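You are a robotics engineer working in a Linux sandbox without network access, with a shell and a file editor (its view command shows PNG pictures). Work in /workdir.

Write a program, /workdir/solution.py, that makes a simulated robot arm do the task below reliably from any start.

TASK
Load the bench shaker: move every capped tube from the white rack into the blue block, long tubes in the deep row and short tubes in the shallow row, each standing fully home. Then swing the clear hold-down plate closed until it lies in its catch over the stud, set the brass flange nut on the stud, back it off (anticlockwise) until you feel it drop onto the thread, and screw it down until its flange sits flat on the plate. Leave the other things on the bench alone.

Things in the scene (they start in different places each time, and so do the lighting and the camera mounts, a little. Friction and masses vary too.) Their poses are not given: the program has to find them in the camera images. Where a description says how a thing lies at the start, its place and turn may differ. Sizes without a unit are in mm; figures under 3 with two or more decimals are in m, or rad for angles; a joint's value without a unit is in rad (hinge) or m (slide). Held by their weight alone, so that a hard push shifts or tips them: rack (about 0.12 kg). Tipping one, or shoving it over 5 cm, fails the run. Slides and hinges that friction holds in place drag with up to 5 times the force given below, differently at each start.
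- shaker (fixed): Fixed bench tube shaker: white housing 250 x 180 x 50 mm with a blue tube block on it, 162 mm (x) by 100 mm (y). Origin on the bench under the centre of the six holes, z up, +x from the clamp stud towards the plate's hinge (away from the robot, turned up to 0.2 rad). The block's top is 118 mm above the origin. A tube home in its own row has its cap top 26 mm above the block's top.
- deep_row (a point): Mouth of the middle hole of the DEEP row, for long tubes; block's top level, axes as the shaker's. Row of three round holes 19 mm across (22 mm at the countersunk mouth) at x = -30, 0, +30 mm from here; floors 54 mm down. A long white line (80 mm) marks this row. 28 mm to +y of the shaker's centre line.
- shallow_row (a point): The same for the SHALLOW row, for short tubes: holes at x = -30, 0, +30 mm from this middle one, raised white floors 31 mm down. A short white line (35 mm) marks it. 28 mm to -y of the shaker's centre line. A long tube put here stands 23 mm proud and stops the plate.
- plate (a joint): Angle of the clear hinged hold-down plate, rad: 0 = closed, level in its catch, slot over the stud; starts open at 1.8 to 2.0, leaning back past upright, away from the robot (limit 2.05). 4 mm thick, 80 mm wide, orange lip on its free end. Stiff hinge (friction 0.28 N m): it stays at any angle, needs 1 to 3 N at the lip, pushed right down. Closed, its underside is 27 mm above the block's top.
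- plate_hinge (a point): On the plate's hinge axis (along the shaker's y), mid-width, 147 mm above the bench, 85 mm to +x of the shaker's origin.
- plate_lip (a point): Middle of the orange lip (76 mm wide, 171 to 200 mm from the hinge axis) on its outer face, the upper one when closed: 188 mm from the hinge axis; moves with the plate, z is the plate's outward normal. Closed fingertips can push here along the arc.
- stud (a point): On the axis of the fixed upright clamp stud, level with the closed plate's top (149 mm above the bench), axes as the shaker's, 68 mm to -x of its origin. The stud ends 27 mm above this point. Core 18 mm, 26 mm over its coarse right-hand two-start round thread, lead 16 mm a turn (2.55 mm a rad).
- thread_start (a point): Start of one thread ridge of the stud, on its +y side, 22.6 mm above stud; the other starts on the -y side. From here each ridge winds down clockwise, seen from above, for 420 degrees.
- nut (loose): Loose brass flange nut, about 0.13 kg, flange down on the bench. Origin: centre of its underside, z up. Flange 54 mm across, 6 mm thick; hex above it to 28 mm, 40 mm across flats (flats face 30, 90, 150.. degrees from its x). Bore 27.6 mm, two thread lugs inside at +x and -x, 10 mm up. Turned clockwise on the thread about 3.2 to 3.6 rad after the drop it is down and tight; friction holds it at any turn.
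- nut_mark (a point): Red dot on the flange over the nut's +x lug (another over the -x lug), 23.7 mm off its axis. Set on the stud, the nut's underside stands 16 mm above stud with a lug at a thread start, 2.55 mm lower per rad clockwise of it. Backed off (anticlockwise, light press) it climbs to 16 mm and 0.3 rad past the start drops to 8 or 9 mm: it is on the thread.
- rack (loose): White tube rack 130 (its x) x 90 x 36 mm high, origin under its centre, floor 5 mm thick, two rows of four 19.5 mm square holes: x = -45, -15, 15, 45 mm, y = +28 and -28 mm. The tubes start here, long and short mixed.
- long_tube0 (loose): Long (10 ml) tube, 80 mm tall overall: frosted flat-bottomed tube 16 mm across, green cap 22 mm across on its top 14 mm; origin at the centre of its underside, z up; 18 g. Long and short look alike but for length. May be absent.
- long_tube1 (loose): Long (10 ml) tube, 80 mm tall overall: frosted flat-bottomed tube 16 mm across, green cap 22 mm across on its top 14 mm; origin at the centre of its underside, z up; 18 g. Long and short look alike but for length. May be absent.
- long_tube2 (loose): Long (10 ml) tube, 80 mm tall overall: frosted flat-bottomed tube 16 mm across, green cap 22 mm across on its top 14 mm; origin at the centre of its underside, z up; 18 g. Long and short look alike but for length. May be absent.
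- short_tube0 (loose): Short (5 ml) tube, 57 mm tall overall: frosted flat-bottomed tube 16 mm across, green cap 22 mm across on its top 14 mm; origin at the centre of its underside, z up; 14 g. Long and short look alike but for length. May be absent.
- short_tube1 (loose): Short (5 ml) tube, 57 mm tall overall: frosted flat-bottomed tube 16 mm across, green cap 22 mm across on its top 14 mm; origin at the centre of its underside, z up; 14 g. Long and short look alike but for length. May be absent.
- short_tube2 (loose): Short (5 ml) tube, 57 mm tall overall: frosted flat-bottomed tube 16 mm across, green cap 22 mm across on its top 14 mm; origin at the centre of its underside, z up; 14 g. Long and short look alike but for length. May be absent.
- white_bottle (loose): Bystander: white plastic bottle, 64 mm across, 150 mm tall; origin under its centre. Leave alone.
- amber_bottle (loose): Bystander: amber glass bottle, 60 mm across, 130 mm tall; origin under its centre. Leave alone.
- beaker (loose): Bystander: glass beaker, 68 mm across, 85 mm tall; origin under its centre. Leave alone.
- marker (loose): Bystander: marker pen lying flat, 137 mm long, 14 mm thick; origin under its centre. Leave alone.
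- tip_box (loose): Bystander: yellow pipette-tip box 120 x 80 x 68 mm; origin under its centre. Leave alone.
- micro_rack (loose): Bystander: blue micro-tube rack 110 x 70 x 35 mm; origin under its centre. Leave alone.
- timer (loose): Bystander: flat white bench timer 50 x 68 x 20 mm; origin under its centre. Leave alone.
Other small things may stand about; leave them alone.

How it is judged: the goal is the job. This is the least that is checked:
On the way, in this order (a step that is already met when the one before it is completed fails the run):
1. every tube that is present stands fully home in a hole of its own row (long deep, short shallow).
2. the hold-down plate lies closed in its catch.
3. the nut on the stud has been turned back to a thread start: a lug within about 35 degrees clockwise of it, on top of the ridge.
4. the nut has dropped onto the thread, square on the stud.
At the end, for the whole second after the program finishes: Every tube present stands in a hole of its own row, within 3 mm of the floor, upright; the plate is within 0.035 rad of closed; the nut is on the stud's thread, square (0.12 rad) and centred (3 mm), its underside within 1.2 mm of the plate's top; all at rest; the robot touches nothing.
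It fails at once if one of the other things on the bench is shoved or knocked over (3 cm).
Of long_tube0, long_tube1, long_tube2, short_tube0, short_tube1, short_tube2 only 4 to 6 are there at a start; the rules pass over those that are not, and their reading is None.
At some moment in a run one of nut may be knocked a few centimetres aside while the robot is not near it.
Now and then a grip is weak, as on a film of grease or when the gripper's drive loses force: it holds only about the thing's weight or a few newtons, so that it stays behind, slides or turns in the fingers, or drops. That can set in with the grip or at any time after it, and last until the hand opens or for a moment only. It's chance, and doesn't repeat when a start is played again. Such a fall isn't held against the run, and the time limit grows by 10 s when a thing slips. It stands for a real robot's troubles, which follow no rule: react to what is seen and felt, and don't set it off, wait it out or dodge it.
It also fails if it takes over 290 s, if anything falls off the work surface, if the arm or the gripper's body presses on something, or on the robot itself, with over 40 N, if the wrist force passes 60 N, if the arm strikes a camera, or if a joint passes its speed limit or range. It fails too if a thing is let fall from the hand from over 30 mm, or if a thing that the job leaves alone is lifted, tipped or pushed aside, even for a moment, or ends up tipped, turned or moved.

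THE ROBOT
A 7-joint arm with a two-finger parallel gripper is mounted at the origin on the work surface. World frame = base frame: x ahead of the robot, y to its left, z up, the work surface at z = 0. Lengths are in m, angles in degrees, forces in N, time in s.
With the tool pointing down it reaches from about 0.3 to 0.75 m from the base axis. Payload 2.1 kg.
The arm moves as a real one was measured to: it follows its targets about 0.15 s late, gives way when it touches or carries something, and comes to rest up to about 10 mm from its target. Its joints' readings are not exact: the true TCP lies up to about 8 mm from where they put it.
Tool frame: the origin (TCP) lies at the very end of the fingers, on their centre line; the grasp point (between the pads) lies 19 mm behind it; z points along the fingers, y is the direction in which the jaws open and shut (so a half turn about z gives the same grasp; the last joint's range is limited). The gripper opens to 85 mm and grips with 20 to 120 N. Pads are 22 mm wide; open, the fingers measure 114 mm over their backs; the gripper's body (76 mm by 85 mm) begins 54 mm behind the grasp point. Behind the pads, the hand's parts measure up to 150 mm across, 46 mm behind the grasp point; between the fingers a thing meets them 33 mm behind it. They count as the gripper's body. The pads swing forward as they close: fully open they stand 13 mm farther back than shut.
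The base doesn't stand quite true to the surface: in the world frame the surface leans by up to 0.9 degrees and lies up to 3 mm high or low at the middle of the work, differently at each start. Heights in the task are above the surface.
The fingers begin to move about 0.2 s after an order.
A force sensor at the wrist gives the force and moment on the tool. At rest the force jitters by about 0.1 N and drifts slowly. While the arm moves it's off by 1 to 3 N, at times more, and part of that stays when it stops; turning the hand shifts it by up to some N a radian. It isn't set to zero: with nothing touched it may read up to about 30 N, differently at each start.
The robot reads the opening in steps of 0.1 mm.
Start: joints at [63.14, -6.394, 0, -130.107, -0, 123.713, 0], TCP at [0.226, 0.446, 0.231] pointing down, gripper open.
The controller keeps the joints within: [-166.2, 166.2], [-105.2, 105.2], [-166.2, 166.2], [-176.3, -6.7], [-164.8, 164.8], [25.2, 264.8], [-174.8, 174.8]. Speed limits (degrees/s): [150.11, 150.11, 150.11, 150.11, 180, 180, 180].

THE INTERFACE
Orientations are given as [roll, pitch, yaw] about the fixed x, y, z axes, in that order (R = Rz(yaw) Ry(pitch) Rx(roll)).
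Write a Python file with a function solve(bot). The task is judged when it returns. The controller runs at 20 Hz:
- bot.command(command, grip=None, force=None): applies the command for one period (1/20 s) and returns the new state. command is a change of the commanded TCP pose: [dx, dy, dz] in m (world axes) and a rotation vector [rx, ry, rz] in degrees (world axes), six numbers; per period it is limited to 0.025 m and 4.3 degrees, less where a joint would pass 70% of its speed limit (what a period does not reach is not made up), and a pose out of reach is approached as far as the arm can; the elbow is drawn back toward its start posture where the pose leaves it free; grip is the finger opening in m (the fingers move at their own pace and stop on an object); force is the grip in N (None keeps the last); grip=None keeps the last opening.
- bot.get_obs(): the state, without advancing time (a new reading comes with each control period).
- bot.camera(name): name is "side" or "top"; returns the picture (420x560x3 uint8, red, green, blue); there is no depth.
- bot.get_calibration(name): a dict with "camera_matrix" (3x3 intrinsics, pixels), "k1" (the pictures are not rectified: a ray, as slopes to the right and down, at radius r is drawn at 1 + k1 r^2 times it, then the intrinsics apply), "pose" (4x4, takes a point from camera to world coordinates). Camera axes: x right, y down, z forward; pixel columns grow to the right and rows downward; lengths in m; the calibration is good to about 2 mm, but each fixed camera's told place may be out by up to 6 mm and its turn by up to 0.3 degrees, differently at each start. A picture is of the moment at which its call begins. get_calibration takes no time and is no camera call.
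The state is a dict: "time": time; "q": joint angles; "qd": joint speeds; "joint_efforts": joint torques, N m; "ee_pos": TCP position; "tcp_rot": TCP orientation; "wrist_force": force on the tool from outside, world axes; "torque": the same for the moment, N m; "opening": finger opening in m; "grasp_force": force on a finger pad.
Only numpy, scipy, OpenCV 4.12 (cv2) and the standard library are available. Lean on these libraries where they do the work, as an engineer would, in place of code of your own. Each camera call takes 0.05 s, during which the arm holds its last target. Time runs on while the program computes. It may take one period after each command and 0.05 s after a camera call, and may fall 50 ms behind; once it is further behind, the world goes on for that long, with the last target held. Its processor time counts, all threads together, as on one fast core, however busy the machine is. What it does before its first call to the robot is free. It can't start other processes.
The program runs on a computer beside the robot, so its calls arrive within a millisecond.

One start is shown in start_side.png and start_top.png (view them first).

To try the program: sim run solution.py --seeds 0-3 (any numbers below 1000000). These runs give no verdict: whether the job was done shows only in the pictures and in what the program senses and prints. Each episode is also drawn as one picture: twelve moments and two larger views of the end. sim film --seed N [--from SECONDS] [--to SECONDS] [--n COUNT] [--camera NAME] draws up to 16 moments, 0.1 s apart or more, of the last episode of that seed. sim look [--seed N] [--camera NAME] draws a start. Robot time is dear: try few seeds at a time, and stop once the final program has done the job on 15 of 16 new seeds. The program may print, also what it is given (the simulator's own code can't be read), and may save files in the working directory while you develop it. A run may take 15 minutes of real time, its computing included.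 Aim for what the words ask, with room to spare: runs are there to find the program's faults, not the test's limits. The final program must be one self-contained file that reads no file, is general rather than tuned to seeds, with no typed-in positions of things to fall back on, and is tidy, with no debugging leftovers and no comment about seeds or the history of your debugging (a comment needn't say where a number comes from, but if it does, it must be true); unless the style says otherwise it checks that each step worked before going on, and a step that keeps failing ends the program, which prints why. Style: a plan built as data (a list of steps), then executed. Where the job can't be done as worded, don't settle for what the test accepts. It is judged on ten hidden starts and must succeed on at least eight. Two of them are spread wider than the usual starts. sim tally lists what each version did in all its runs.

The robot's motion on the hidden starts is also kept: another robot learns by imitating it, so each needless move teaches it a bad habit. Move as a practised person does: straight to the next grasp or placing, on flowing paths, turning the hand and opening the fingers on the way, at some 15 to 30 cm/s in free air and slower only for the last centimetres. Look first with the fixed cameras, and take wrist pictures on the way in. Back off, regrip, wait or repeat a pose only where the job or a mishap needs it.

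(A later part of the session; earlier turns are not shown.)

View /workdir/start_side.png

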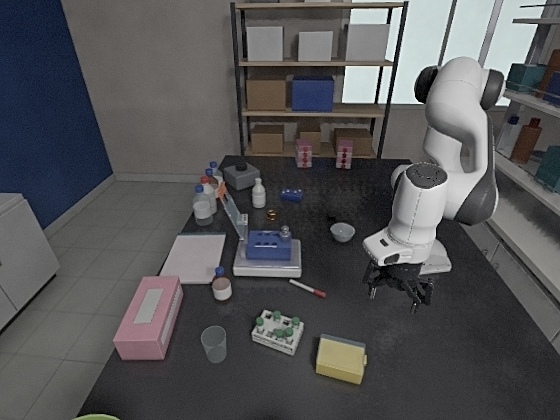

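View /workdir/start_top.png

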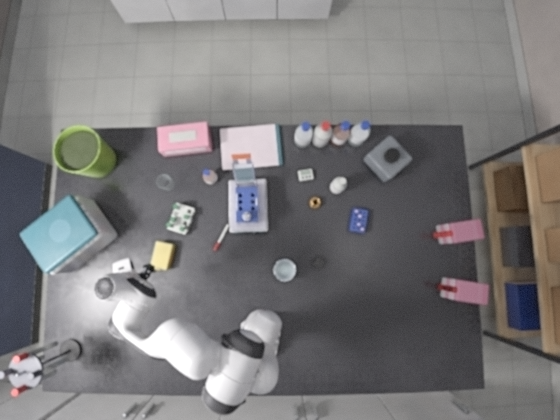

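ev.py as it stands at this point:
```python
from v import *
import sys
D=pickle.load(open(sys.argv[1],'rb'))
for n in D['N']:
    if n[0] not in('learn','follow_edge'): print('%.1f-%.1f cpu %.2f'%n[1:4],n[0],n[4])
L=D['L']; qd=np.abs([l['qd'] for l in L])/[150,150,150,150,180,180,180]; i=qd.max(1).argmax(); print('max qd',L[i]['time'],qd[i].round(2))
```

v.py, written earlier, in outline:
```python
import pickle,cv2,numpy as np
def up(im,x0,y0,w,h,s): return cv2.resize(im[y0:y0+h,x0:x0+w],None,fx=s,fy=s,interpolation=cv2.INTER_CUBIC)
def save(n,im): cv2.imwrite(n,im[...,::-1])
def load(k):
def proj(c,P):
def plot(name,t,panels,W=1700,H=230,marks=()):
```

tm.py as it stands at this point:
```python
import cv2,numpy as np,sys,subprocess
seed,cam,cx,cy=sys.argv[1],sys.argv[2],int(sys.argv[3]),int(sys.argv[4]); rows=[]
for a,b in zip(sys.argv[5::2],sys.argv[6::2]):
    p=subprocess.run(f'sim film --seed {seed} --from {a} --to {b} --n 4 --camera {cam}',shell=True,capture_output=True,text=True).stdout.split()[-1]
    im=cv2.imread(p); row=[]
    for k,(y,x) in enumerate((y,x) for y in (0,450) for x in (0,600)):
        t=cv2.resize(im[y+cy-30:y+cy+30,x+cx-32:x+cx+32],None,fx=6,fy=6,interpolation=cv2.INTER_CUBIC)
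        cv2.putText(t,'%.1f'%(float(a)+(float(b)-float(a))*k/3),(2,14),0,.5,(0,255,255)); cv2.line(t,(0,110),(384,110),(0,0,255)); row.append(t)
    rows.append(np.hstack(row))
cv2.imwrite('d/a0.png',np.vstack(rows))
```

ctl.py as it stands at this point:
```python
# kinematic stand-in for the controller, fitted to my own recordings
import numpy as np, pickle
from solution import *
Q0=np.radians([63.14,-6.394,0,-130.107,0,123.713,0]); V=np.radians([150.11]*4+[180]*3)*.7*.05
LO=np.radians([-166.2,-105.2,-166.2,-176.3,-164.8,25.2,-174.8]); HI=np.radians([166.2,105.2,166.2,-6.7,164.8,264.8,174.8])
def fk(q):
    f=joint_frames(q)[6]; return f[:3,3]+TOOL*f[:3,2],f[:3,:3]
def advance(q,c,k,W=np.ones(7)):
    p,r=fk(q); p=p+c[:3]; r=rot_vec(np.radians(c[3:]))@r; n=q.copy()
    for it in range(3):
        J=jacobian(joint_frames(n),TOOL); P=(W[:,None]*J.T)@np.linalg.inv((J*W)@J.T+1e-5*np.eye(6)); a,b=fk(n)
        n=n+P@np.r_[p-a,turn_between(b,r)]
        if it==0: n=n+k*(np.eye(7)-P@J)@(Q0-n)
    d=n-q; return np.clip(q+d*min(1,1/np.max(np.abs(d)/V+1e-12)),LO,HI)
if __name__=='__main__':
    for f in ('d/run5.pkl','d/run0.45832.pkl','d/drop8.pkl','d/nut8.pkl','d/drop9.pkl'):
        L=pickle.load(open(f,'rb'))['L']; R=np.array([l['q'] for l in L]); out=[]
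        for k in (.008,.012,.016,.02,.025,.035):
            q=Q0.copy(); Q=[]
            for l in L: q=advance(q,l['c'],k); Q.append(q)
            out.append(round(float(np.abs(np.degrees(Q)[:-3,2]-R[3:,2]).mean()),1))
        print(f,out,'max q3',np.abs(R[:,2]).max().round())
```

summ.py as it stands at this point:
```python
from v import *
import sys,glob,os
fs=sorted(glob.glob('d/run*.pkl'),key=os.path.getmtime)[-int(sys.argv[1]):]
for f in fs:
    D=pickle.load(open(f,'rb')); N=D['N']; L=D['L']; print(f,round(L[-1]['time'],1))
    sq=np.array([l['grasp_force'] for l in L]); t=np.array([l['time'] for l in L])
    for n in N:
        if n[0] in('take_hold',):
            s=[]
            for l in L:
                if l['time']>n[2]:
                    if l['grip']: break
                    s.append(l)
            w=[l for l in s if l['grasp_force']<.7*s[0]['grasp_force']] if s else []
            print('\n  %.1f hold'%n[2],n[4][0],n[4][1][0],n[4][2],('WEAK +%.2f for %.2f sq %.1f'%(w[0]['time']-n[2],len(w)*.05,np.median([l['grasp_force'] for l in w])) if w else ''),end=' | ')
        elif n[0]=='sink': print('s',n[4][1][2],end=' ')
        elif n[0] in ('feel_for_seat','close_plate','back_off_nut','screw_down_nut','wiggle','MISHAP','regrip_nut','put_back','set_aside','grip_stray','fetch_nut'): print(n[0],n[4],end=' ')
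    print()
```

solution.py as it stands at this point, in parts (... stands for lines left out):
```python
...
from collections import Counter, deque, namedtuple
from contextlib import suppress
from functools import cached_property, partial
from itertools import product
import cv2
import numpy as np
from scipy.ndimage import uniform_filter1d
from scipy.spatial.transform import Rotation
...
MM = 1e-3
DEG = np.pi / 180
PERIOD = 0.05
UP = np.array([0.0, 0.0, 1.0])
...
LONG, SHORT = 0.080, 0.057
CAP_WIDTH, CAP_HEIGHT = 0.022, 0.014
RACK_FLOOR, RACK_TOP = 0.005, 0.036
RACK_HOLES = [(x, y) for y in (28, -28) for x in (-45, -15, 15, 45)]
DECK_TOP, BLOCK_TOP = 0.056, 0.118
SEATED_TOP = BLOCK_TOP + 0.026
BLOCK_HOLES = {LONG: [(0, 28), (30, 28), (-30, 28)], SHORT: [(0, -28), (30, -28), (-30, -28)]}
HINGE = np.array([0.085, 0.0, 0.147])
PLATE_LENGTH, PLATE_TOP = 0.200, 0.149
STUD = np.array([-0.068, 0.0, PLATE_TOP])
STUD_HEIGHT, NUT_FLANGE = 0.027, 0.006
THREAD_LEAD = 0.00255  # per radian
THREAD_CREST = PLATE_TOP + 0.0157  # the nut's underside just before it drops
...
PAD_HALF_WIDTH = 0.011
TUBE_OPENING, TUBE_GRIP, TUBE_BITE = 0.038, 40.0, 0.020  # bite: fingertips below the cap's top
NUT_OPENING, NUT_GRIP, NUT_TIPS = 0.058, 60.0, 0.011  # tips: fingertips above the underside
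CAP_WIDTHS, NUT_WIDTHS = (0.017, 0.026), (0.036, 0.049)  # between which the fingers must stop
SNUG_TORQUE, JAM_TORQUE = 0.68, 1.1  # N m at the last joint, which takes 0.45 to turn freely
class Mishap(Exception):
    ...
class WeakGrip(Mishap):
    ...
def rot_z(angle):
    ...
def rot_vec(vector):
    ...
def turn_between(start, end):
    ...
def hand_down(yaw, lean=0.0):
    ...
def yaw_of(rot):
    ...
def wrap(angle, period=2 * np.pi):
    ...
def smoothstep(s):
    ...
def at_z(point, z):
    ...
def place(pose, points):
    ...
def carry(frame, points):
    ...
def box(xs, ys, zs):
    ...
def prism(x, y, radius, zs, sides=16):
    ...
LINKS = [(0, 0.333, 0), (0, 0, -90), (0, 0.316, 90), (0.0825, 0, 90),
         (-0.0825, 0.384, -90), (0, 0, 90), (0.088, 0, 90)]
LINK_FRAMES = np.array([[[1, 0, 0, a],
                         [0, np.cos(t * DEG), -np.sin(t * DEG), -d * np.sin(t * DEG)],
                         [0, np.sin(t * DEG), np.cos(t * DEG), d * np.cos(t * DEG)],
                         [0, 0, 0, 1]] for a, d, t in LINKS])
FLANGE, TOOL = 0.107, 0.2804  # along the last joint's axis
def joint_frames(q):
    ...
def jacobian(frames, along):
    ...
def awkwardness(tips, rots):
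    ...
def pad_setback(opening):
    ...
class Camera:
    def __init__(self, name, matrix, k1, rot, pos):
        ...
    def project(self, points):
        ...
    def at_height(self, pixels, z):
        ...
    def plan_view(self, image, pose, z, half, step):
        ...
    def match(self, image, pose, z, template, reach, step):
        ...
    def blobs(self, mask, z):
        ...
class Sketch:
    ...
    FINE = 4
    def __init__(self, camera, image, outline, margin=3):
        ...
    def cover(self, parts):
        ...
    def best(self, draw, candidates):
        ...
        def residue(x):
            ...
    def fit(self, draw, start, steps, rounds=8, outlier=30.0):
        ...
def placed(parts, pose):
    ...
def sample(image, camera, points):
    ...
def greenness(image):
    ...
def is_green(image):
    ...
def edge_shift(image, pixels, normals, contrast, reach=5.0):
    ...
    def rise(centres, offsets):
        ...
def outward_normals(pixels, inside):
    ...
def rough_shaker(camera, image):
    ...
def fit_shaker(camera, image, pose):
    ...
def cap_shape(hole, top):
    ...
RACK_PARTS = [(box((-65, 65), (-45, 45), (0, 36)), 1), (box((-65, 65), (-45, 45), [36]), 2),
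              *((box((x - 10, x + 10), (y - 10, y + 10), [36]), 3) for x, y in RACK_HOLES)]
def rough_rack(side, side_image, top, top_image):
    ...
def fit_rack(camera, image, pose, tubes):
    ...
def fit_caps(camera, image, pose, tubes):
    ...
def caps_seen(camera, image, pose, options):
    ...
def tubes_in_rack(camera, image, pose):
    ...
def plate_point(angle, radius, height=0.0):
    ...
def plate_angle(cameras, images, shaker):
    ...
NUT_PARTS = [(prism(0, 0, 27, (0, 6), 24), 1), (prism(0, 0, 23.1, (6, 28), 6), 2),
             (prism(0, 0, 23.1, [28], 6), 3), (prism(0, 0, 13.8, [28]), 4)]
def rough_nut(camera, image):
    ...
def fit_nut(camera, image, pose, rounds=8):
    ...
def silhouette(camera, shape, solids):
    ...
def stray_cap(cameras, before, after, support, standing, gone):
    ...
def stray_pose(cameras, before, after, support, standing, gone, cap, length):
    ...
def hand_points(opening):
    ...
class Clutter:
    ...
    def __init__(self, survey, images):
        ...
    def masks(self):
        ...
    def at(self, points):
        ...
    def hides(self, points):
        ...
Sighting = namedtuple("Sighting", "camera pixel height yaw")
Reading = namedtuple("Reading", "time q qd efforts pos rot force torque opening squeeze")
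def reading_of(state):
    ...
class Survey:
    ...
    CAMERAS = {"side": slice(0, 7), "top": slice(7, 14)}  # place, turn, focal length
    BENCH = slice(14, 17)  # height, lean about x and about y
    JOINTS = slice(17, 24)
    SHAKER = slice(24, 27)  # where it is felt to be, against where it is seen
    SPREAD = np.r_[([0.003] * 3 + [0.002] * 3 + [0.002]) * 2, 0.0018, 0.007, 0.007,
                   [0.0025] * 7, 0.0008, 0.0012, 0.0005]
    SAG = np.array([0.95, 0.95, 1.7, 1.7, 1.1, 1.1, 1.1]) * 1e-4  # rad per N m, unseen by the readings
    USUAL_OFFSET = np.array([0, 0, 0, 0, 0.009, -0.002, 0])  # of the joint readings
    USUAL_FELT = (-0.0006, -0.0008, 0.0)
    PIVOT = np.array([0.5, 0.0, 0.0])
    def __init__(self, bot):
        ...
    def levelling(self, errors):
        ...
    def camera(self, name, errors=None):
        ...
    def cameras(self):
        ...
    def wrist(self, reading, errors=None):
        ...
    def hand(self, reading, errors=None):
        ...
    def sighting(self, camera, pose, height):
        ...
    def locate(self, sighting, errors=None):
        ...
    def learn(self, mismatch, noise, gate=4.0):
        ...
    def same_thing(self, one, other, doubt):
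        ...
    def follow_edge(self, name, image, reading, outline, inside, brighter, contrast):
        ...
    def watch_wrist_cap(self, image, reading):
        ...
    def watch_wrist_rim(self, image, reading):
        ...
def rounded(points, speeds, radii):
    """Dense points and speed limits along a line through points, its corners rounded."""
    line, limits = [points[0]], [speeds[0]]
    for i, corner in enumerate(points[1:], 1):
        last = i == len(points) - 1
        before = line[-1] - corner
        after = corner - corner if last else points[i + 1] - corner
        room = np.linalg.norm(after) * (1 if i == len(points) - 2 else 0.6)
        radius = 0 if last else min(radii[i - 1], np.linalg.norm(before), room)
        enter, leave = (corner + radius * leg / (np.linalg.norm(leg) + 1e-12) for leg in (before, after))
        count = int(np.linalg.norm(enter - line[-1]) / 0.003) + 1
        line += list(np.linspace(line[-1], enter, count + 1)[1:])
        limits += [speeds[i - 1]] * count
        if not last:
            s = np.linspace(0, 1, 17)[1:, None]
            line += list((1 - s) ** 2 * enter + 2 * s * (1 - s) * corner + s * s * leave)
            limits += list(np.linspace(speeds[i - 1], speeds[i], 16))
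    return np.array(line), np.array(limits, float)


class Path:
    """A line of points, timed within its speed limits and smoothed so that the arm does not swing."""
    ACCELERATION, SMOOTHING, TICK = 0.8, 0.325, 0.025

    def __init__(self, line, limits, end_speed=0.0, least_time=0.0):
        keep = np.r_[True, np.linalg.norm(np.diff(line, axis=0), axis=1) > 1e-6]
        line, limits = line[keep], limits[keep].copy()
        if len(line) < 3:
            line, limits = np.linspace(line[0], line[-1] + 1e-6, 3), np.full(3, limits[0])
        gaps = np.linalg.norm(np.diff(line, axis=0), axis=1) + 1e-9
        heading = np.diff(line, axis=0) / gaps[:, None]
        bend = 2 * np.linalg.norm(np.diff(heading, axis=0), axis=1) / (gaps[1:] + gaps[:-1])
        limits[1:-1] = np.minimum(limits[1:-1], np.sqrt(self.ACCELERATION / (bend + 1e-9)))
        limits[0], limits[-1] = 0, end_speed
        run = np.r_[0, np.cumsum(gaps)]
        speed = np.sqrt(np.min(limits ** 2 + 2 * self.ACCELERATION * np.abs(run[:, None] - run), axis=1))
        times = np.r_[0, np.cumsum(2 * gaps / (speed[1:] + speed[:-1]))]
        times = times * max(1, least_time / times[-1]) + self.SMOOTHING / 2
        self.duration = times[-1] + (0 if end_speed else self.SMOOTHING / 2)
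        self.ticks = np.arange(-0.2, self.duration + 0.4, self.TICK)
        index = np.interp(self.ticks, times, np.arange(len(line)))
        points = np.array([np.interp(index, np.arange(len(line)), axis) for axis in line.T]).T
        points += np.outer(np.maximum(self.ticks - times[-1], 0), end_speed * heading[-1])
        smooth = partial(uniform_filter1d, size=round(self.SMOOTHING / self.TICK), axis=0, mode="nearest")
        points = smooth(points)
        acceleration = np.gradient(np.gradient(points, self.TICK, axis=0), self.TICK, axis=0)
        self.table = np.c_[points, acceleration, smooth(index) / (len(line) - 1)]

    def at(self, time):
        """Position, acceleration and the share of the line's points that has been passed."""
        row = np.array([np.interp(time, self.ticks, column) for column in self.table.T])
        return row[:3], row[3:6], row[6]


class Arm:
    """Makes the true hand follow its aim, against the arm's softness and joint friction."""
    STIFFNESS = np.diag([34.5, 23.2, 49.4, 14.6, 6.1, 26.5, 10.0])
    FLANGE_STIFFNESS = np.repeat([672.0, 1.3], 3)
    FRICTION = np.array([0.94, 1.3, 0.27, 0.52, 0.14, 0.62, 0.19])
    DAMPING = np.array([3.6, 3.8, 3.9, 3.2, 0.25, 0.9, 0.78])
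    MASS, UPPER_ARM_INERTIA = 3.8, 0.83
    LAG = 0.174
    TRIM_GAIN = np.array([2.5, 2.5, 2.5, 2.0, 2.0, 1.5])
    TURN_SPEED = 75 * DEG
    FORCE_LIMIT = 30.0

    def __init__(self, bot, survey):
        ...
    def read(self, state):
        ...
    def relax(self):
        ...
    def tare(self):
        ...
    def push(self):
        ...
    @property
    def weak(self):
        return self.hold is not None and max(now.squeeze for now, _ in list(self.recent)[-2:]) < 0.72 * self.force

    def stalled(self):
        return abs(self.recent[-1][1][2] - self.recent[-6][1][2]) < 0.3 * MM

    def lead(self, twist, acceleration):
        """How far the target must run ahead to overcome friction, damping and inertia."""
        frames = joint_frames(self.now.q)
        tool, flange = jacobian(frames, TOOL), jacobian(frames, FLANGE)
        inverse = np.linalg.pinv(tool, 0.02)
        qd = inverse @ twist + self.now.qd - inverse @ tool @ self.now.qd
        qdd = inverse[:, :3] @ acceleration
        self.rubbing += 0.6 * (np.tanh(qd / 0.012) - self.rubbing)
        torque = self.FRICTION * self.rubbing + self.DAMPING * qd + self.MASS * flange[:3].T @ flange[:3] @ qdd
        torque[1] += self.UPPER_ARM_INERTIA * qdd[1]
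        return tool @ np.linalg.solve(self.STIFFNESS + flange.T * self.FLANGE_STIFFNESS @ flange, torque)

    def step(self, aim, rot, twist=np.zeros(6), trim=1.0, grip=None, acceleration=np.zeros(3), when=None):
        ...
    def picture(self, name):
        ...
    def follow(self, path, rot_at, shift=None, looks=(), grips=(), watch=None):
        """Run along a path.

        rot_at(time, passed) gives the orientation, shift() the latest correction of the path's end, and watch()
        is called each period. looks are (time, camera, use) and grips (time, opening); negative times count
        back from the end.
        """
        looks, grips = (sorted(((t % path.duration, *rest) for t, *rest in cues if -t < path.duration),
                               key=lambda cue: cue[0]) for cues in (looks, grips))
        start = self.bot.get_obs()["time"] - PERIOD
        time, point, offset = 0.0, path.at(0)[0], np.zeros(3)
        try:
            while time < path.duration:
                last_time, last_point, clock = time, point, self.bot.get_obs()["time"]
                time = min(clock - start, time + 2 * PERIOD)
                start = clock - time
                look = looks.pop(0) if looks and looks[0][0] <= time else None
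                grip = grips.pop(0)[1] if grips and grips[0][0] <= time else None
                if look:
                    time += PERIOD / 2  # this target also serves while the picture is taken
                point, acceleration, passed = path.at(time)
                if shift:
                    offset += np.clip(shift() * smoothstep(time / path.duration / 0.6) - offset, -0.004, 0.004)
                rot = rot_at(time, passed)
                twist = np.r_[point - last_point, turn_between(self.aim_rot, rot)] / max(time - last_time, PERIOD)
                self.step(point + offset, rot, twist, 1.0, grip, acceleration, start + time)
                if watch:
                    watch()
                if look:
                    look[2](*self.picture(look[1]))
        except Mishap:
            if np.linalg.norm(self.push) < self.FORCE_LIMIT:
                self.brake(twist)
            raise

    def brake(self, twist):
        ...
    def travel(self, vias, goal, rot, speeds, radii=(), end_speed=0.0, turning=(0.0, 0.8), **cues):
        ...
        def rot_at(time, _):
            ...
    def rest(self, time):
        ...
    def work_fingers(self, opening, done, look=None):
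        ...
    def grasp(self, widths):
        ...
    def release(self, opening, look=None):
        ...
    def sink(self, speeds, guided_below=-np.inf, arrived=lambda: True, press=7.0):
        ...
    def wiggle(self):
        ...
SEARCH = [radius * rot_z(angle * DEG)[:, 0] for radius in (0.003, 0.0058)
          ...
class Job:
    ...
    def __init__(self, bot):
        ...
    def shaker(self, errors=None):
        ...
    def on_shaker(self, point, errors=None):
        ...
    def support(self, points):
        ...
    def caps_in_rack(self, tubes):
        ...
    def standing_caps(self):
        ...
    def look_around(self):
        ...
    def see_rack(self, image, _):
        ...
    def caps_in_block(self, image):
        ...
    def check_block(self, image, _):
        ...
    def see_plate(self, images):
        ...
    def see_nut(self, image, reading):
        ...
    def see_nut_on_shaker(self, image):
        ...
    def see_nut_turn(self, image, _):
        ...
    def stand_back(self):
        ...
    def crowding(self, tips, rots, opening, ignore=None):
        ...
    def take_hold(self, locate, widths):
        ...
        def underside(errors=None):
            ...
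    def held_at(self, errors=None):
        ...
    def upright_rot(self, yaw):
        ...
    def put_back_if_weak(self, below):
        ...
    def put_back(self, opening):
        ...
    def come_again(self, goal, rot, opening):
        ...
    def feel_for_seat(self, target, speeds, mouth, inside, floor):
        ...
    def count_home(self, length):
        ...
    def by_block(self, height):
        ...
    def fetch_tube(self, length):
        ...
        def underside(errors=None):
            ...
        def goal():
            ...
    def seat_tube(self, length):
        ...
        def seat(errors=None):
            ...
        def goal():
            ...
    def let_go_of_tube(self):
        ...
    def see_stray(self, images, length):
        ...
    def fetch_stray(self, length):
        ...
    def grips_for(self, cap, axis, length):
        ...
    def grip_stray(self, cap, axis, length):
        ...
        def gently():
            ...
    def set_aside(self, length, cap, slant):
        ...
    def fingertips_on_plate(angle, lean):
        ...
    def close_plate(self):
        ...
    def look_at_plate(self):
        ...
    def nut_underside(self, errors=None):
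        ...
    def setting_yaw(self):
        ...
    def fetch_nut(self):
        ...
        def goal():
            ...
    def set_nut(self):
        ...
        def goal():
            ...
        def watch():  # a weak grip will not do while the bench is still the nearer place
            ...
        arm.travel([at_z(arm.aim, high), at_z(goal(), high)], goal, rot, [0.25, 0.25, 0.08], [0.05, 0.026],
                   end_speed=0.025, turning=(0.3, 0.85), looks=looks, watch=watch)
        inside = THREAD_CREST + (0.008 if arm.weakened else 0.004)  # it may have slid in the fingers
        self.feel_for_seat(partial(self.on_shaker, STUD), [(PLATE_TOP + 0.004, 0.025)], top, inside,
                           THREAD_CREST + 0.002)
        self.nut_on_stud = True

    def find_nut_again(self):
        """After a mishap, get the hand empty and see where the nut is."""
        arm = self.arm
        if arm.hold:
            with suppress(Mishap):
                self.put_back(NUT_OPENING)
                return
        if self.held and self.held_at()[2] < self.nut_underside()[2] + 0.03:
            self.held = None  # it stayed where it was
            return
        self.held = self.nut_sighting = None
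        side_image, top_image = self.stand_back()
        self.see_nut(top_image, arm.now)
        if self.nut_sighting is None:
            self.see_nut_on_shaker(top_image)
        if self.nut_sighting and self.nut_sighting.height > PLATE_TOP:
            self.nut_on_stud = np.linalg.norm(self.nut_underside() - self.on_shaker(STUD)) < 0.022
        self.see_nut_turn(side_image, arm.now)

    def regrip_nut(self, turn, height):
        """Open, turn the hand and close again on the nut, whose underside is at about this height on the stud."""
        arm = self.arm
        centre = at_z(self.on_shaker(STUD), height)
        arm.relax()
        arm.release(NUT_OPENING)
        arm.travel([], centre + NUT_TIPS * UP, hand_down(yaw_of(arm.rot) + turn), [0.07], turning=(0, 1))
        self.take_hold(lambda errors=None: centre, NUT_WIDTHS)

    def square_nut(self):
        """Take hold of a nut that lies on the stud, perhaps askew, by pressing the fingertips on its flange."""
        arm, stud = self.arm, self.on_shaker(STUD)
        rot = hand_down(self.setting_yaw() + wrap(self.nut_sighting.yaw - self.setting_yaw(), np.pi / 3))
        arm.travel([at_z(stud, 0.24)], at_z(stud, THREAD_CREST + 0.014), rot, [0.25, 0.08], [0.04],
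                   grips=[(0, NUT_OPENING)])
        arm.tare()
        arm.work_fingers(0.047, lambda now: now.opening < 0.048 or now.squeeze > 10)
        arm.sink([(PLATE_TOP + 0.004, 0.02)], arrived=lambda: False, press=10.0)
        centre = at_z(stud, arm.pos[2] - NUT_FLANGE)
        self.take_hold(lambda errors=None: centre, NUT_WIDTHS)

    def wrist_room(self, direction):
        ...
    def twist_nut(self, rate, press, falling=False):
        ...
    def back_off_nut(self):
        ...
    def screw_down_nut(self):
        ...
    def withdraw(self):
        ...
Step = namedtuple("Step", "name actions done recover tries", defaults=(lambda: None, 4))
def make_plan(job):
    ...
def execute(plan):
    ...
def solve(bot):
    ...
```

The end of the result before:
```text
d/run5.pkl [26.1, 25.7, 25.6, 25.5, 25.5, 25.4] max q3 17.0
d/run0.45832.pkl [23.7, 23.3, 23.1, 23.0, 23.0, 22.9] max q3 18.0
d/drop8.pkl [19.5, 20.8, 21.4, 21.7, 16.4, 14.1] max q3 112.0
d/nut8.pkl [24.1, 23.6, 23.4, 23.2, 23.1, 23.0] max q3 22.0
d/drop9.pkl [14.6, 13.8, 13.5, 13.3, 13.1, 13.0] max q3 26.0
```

```bash
cd /workdir && python3 ev.py d/dim0.4618.pkl | tail -9; python3 - <<'E'
from v import *
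D=pickle.load(open('d/dim0.4618.pkl','rb'))
for l in [l for l in D['L'] if l['time']>37.4][::2]: print('%.2f'%l['time'],np.round(l['pos']*1e3,1),np.round((l['aim']-l['pos'])*1e3,1),round(l['yaw']*57.3),round(l['opening']*1e3,1),round(l['grasp_force']),np.round(l['wrist_force']-l['zero'],1))
E
sed 's/(0,110),(384,110)/(0,0),(0,0)/' tm.py > tm2.py; python3 tm2.py 507 side 306 226 36.4 37.6 38 39.2 39.3 39.9
```

View /workdir/d/a0.png

```text
31.0-31.0 cpu 0.01 check_block None
31.3-31.3 cpu 0.01 see_nut None
31.6-31.6 cpu 0.02 see_nut_turn None
29.6-35.5 cpu 0.38 close_plate [-107.3, 1.2, 148.7]
35.6-35.6 cpu 0.01 see_nut None
36.3-36.3 cpu 0.02 see_nut None
36.7-36.7 cpu 0.02 see_nut None
0.0-39.8 cpu 0.00 MISHAP ('the fingers closed to 30 mm',)
max qd 31.025 [0.   0.18 0.01 0.38 0.   0.12 0.01]
37.44 [ 468.8 -277.6  200.1] [  2.6 -40.6  -7.8] -68 58.0 0 [-1.6  0.3  0.6]
37.54 [ 471.3 -300.9  195.9] [  1.3 -32.7 -16.2] -73 58.0 0 [-0.2 -0.   1.7]
37.69 [ 472.4 -319.5  188.4] [  1.  -25.7 -36.4] -76 58.0 0 [-0.5 -0.6  0.8]
37.79 [ 473.6 -338.3  167.6] [ -0.1  -9.3 -37.1] -79 58.0 0 [-0.8 -0.7 -0.4]
37.89 [ 474.4 -344.7  149.1] [ -0.8  -3.4 -46.2] -80 58.0 0 [0.4 0.3 1.3]
38.04 [ 474.6 -348.   114.4] [ -1.1  -0.  -38.8] -80 58.0 0 [-0.5  0.9 -1.5]
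38.14 [ 474.7 -348.4   91.7] [ -1.1   0.4 -35.9] -80 58.0 0 [ 0.1  0.2 -0.4]
38.29 [ 474.9 -348.5   71. ] [ -1.3   0.5 -38.1] -79 58.0 0 [ 0.1 -0.2 -1.5]
38.39 [ 474.  -348.6   43.8] [ -0.4   0.5 -20.8] -79 58.0 0 [-0.4  0.3  0.1]
38.49 [ 473.4 -348.6   31.1] [  0.2   0.6 -14.7] -79 58.0 0 [-0.7  0.6 -0.4]
38.59 [ 472.5 -348.4   21.6] [ 1.1  0.3 -9. ] -79 58.0 0 [-0.7 -0.   0.4]
38.69 [ 472.  -348.7   15.8] [ 1.6  0.7 -4.6] -79 58.0 0 [-0.9  0.   0.9]
38.79 [ 472.6 -349.1   13.1] [ 1.   1.1 -2.1] -79 58.0 0 [-0.7 -0.3  1. ]
38.89 [ 473.2 -348.6   12.4] [ 0.4  0.5 -1.4] -79 58.0 0 [-0.3 -0.2  1.4]
38.99 [ 473.2 -348.5   12.3] [ 0.4  0.5 -1.3] -79 58.0 0 [-0.5 -0.1  1. ]
39.09 [ 473.3 -348.3   12.2] [ 0.3  0.3 -1.2] -79 44.8 0 [-0.4 -0.   0.3]
39.19 [ 473.8 -347.5   12. ] [-0.2 -0.6 -1. ] -79 29.8 0 [-0.3  0.1  0.3]
39.29 [ 473.8 -347.2   11.8] [-0.3 -0.8 -0.8] -79 14.8 0 [-0.6  0.3  0.3]
39.39 [ 473.5 -347.5   11.7] [ 0.1 -0.5 -0.7] -79 0.7 0 [-0.7  0.2  0.3]
39.49 [ 473.3 -347.7   11.6] [ 0.3 -0.3 -0.6] -79 14.0 0 [-0.5  0.2  0.4]
39.59 [ 473.2 -347.7   11.5] [ 0.4 -0.4 -0.5] -79 29.0 0 [-0.5  0.2  0.4]
39.69 [ 473.2 -347.5   11.4] [ 0.4 -0.5 -0.4] -79 43.9 0 [-0.6  0.3  0.3]
39.79 [ 473.2 -347.5   11.3] [ 0.4 -0.5 -0.3] -79 58.1 0 [-0.3 -0.   0.1]
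```

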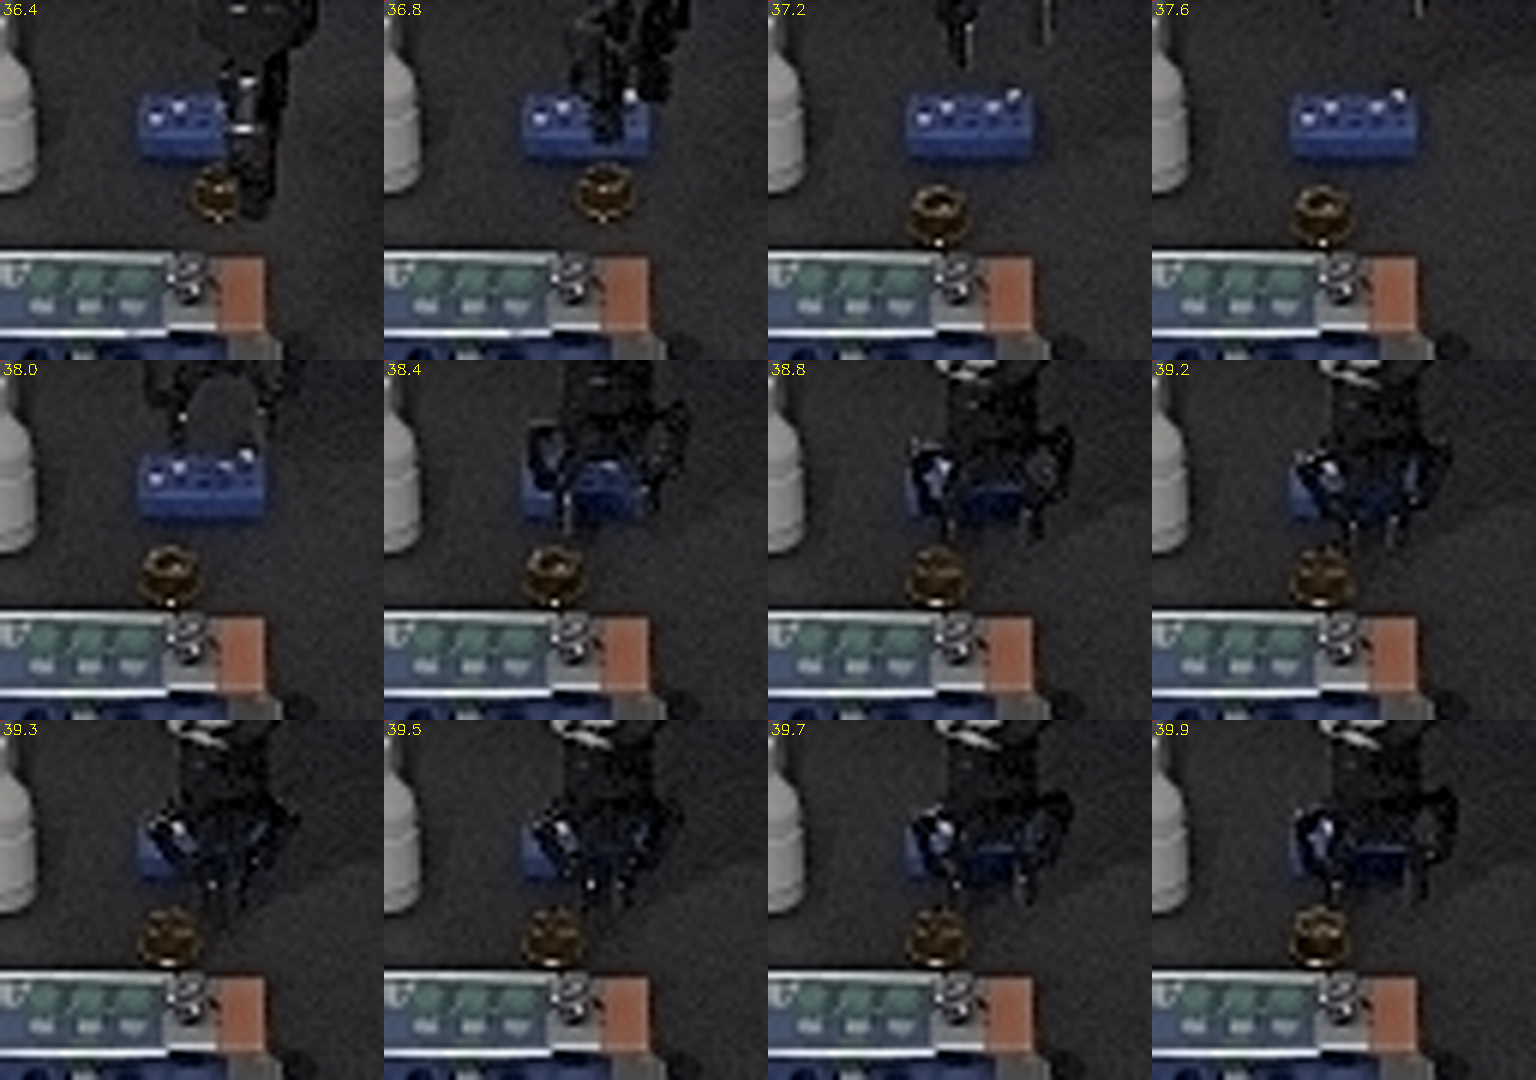

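```bash
cd /workdir && python3 - <<'E'
s=open('ctl.py').read()
s=s.replace("def advance(q,c,k,W=np.ones(7)):","def advance(q,c,k=.02,M=np.array([0,0,1,0,0,0,0]),W=np.ones(7)):").replace("@(Q0-n)","@(M*(Q0-n))")
s=s[:s.index("if __name__")]+'''if __name__=='__main__':
  Ls=[pickle.load(open(f,'rb'))['L'] for f in ('d/run5.pkl','d/drop8.pkl','d/nut8.pkl','d/drop9.pkl')]
  for M in ([0,0,1,0,0,0,0],[0,1,1,1,1,1,0],[0,0,1,0,1,0,0]):
    for k in (.02,.035,.05,.08):
        out=[]
        for L in Ls:
            R=np.array([l['q'] for l in L]); q=Q0.copy(); Q=[]
            for l in L: q=advance(q,l['c'],k,np.array(M)); Q.append(q)
            e=np.abs(np.degrees(Q)[:-3,2]-R[3:,2]); out.append((round(float(e.mean()),1),round(e.max())))
        print(M,k,out)
'''
open('ctl.py','w').write(s)
E
python3 ctl.py
```

```text
[0, 0, 1, 0, 0, 0, 0] 0.02 [(2.1, 8), (9.9, 75), (2.9, 7), (4.0, 12)]
[0, 0, 1, 0, 0, 0, 0] 0.035 [(0.8, 3), (9.9, 75), (0.7, 2), (2.9, 9)]
[0, 0, 1, 0, 0, 0, 0] 0.05 [(1.5, 5), (46.5, 180), (1.9, 5), (3.0, 11)]
[0, 0, 1, 0, 0, 0, 0] 0.08 [(2.8, 9), (26.4, 159), (3.6, 10), (3.9, 14)]
[0, 1, 1, 1, 1, 1, 0] 0.02 [(1.7, 7), (2.1, 10), (2.2, 5), (1.7, 8)]
[0, 1, 1, 1, 1, 1, 0] 0.035 [(1.0, 2), (1.2, 6), (1.0, 3), (1.1, 3)]
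[0, 1, 1, 1, 1, 1, 0] 0.05 [(1.9, 5), (2.5, 7), (2.3, 7), (2.3, 7)]
[0, 1, 1, 1, 1, 1, 0] 0.08 [(3.2, 9), (4.0, 11), (3.9, 12), (4.0, 14)]
[0, 0, 1, 0, 1, 0, 0] 0.02 [(1.8, 7), (2.6, 12), (2.4, 6), (2.2, 7)]
[0, 0, 1, 0, 1, 0, 0] 0.035 [(0.9, 2), (1.4, 7), (0.9, 2), (1.3, 5)]
[0, 0, 1, 0, 1, 0, 0] 0.05 [(1.8, 5), (2.5, 8), (2.2, 6), (2.4, 9)]
[0, 0, 1, 0, 1, 0, 0] 0.08 [(3.1, 9), (4.1, 13), (3.8, 12), (4.1, 15)]
```

```bash
cd /workdir && cat > kinsim.py <<'E'
import sys,glob,pickle,numpy as np, solution as S
from solution import *
from ctl import advance,fk,Q0,LO,HI
M=np.array([0,1,1,1,1,1,0])
class K:
    def __init__(s,d): s.d=d; s.q=Q0.copy(); s.pipe=[s.q]*3; s.t=0.; s.log=[]; s.st()
    def st(s):
        q=s.pipe[0]; p,r=fk(q)
        s.o=dict(q=np.degrees(q),qd=np.zeros(7),joint_efforts=np.zeros(7),ee_pos=p,tcp_rot=Rotation.from_matrix(r).as_euler('xyz',degrees=True),wrist_force=np.zeros(3),torque=np.zeros(3),opening=.04,grasp_force=99.)
    def get_obs(s): return dict(s.o,time=s.t)
    def command(s,c,grip=None,force=None):
        s.q=advance(s.q,c,.031,M); s.pipe=s.pipe[1:]+[s.q]; s.t+=.05; s.st(); s.log.append(np.r_[s.q,np.linalg.norm(s.arm.error[:3])]); return s.get_obs()
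    def camera(s,n): s.t+=.05; s.pipe=s.pipe[1:]+[s.q]; s.st(); return s.d[n][0]
    def get_calibration(s,n): return s.d[n+'_cal']
def make(f):
    b=K(pickle.load(open(f,'rb'))); j=Job(b); b.arm=a=j.arm; j.look_around()
    no=lambda *x,**k:None
    a.lead=lambda *x:np.zeros(6); j.survey.watch_wrist_cap=j.survey.watch_wrist_rim=j.see_rack=j.check_block=j.see_nut_turn=no
    def grasp(w): a.rest(.4); a.hold=a.now; a.relax()
    def rel(*x,**k): a.hold=None; a.rest(.3)
    def feel(*x): a.rest(1.5); return True
    a.grasp=grasp; a.release=rel; j.feel_for_seat=feel; j.survey.learn=no; a.sink=lambda *x,**k:a.rest(1)
    return b,j
def stats(b):
    L=np.array(b.log); b.log=[]; q=L[:,:7]
    return np.degrees(np.abs(q[:,2]).max()),np.degrees(np.minimum(q-LO,HI-q)[:,:6].min()),L[:,7].max()*1e3,len(L)*.05
def run(f):
    b,j=make(f); R={}
    n=next(iter(j.racked.values())); j.fetch_tube(n); j.seat_tube(n); R['tube']=stats(b)
    j.stand_back(); j.fetch_tube(n); j.seat_tube(n); R['tube look']=stats(b)
    with suppress(Mishap): j.close_plate()
    j.arm.aim[2]=PLATE_TOP; j.arm.rest(.8); j.plate_closed=True; R['plate']=stats(b)
    j.fetch_nut(); R['nut']=stats(b)
    for k in range(2):
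        j.arm.hold=j.held=None; j.find_nut_again(); j.fetch_nut()
    R['nut again']=stats(b)
    j.arm.hold=j.held=None; sn=j.see_nut; c=[0]
    def once(*x):
        c[0]+=1
        if c[0]>1 or not hasattr(Job,'glance_at_nut'): sn(*x)
    j.see_nut=once; j.find_nut_again(); j.fetch_nut(); j.set_nut(); R['nut far']=stats(b)
    return R
if __name__=='__main__':
    fs=sorted(glob.glob('d/lk/*.pkl'))[::int(sys.argv[1])]; A=[]
    for f in fs:
        try: A.append(run(f))
        except Mishap as m: print(f,m)
    for k in A[0]:
        v=np.array([a[k] for a in A]); print('%-10s q3 max %4.0f  n>60: %d  joint margin %4.0f  err %4.0f mm  time %.1f'%(k,v[:,0].max(),(v[:,0]>60).sum(),v[:,1].min(),v[:,2].max(),v[:,3].mean()))
E
time python3 kinsim.py 3
```

```text
tube       q3 max   23  n>60: 0  joint margin   39  err   11 mm  time 6.7
tube look  q3 max   21  n>60: 0  joint margin   30  err   12 mm  time 9.8
plate      q3 max   10  n>60: 0  joint margin   20  err   24 mm  time 6.9
nut        q3 max   38  n>60: 0  joint margin   21  err   11 mm  time 3.5
nut again  q3 max  115  n>60: 1  joint margin   10  err   11 mm  time 19.4
nut far    q3 max  114  n>60: 1  joint margin   10  err   11 mm  time 14.0

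real	0m57.637s
user	0m57.249s
sys	0m0.712s
```

```bash
cd /workdir && cp solution.py sol_v4.py && python3 - <<'E'
s=open('solution.py').read()
def rep(a,b,n=1):
    global s
    assert s.count(a)==n,(a,s.count(a)); s=s.replace(a,b)
rep("""                time = min(clock - start, time + 2 * PERIOD)
""","""                time += self.pace() * min(clock - start - time, 2 * PERIOD)
""")
rep("""                twist = np.r_[point - last_point, turn_between(self.aim_rot, rot)] / max(time - last_time, PERIOD)
                self.step(point + offset, rot, twist, 1.0, grip, acceleration, start + time)
""","""                twist = np.r_[point - last_point, turn_between(self.aim_rot, rot)] / max(time - last_time, PERIOD)
                self.step(point + offset, rot, twist, 1.0, grip, acceleration * self.pace() ** 2, start + time)
                if np.linalg.norm(self.error[:3]) > self.COURSE_LIMIT:
                    raise Mishap("the hand is off course")
""")
rep("""    FORCE_LIMIT = 30.0
""","""    FORCE_LIMIT, COURSE_LIMIT = 30.0, 0.05
""")
rep("""    def lead(self, twist""",'''    def pace(self):
        """Share of a path's speed to use. Fast sweeps swing the elbow out; going slower lets it come back."""
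        return np.interp(abs(self.now.q[2]), [30 * DEG, 48 * DEG], [1.0, 0.3])

    def lead(self, twist''')
rep("""        side_image, top_image = self.stand_back()
        self.see_nut(top_image, arm.now)
""","""        self.glance_at_nut()
        if self.nut_sighting:
            return
        side_image, top_image = self.stand_back()
        self.see_nut(top_image, arm.now)
""")
rep("""    def find_nut_again(self):""",'''    def glance_at_nut(self):
        """Rise to above the stud, which uncovers the nut's side of the bench, and look."""
        arm = self.arm
        if np.linalg.norm(arm.aim - self.lookout[0]) > 0.01:
            arm.travel([at_z(arm.aim, 0.24)], at_z(self.on_shaker(STUD), 0.24), arm.aim_rot, [0.22, 0.26], [0.05])
        self.see_nut(*arm.picture("top"))
        self.see_nut_turn(*arm.picture("side"))

    def find_nut_again(self):''')
open('solution.py','w').write(s)
E
python3 -m pyflakes solution.py; python3 kinsim.py 1; python3 - <<'E'
from v import *
import glob
for f in glob.glob('d/run*.pkl')+glob.glob('d/dim*')+['d/drop7.pkl','d/drop9.pkl']:
    L=pickle.load(open(f,'rb'))['L']
    if 'err' in L[0]: print(f[2:],round(max(np.linalg.norm(l['err'][:3]) for l in L)*1e3),round(max(abs(l['q'][2]) for l in L)),end=' | ')
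E
```

```text
tube       q3 max   23  n>60: 0  joint margin   30  err   12 mm  time 6.8
tube look  q3 max   21  n>60: 0  joint margin   30  err   12 mm  time 9.8
plate      q3 max   10  n>60: 0  joint margin   20  err   24 mm  time 6.9
nut        q3 max   37  n>60: 0  joint margin   21  err   11 mm  time 3.5
nut again  q3 max   27  n>60: 0  joint margin   28  err   12 mm  time 11.9
nut far    q3 max  108  n>60: 3  joint margin   10  err   11 mm  time 16.5
run4.pkl 7 14 | run0.45832.pkl 9 18 | run0.46507.pkl 8 15 | run0.45659.pkl 11 18 | run7.pkl 7 21 | run3.pkl 6 20 | run0.46324.pkl 8 18 | run8.pkl 6 16 | run1.pkl 7 19 | run0.pkl 8 15 | run0.43634.pkl 8 17 | run5.pkl 9 17 | run10.pkl 8 14 | run6.pkl 8 16 | run2.pkl 7 16 | run9.pkl 8 18 | dim0.4618.pkl 7 18 | drop7.pkl 22 20 | drop9.pkl 14 26 |
```

```bash
cd /workdir && python3 - <<'E'
s=open('solution.py').read()
def between(a,b,new):
    global s
    i=s.index(a); j=s.index(b,i); s=s[:i]+new+s[j:]
between("    def glance_at_nut(self):","    def find_nut_again(",'''    def glance_from(self, aside):
        """Take the hand to above the stud, or that far to the rack's side of it, and return the top picture."""
        arm = self.arm
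        arm.travel([at_z(arm.aim, 0.24)], at_z(self.on_shaker(STUD), 0.24) + [0, aside, 0], arm.aim_rot,
                   [0.22, 0.26], [0.05])
        arm.rest(0.2)
        return arm.picture("top")[0]

''')
between("        self.glance_at_nut()\n","    def regrip_nut(",'''        self.see_nut(self.glance_from(0.0), arm.now)
        if self.nut_sighting:
            self.see_nut_turn(*arm.picture("side"))
            return
        image = self.glance_from(0.30)  # the arm was hiding the shaker and the bench before it
        self.see_nut(image, arm.now)
        if self.nut_sighting is None:
            self.see_nut_on_shaker(image)
        if self.nut_sighting and self.nut_sighting.height > PLATE_TOP:
            self.nut_on_stud = np.linalg.norm(self.nut_underside() - self.on_shaker(STUD)) < 0.022

''')
a="""        rot = hand_down(self.setting_yaw() + wrap(self.nut_sighting.yaw - self.setting_yaw(), np.pi / 3))
"""
assert a in s
s=s.replace(a,"        rot = hand_down(self.setting_yaw())\n")
open('solution.py','w').write(s)
E
sed -i "s/'glance_at_nut'/'glance_from'/" kinsim.py; python3 -m pyflakes solution.py; python3 kinsim.py 1; grep -n "def find_nut_again" -A26 solution.py
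```

```text
tube       q3 max   23  n>60: 0  joint margin   30  err   12 mm  time 6.8
tube look  q3 max   21  n>60: 0  joint margin   30  err   12 mm  time 9.8
plate      q3 max   10  n>60: 0  joint margin   20  err   24 mm  time 6.9
nut        q3 max   37  n>60: 0  joint margin   21  err   11 mm  time 3.5
nut again  q3 max   28  n>60: 0  joint margin   28  err   11 mm  time 12.3
nut far    q3 max   29  n>60: 0  joint margin   24  err   11 mm  time 13.4
1542:    def find_nut_again(self):
1543-        """After a mishap, get the hand empty and see where the nut is."""
1544-        arm = self.arm
1545-        if arm.hold:
1546-            with suppress(Mishap):
1547-                self.put_back(NUT_OPENING)
1548-                return
1549-        if self.held and self.held_at()[2] < self.nut_underside()[2] + 0.03:
1550-            self.held = None  # it stayed where it was
1551-            return
1552-        self.held = self.nut_sighting = None
1553-        self.see_nut(self.glance_from(0.0), arm.now)
1554-        if self.nut_sighting:
1555-            self.see_nut_turn(*arm.picture("side"))
1556-            return
1557-        image = self.glance_from(0.30)  # the arm was hiding the shaker and the bench before it
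1558-        self.see_nut(image, arm.now)
1559-        if self.nut_sighting is None:
1560-            self.see_nut_on_shaker(image)
1561-        if self.nut_sighting and self.nut_sighting.height > PLATE_TOP:
1562-            self.nut_on_stud = np.linalg.norm(self.nut_underside() - self.on_shaker(STUD)) < 0.022
1563-
1564-    def regrip_nut(self, turn, height):
1565-        """Open, turn the hand and close again on the nut, whose underside is at about this height on the stud."""
1566-        arm = self.arm
1567-        centre = at_z(self.on_shaker(STUD), height)
1568-        arm.relax()
```

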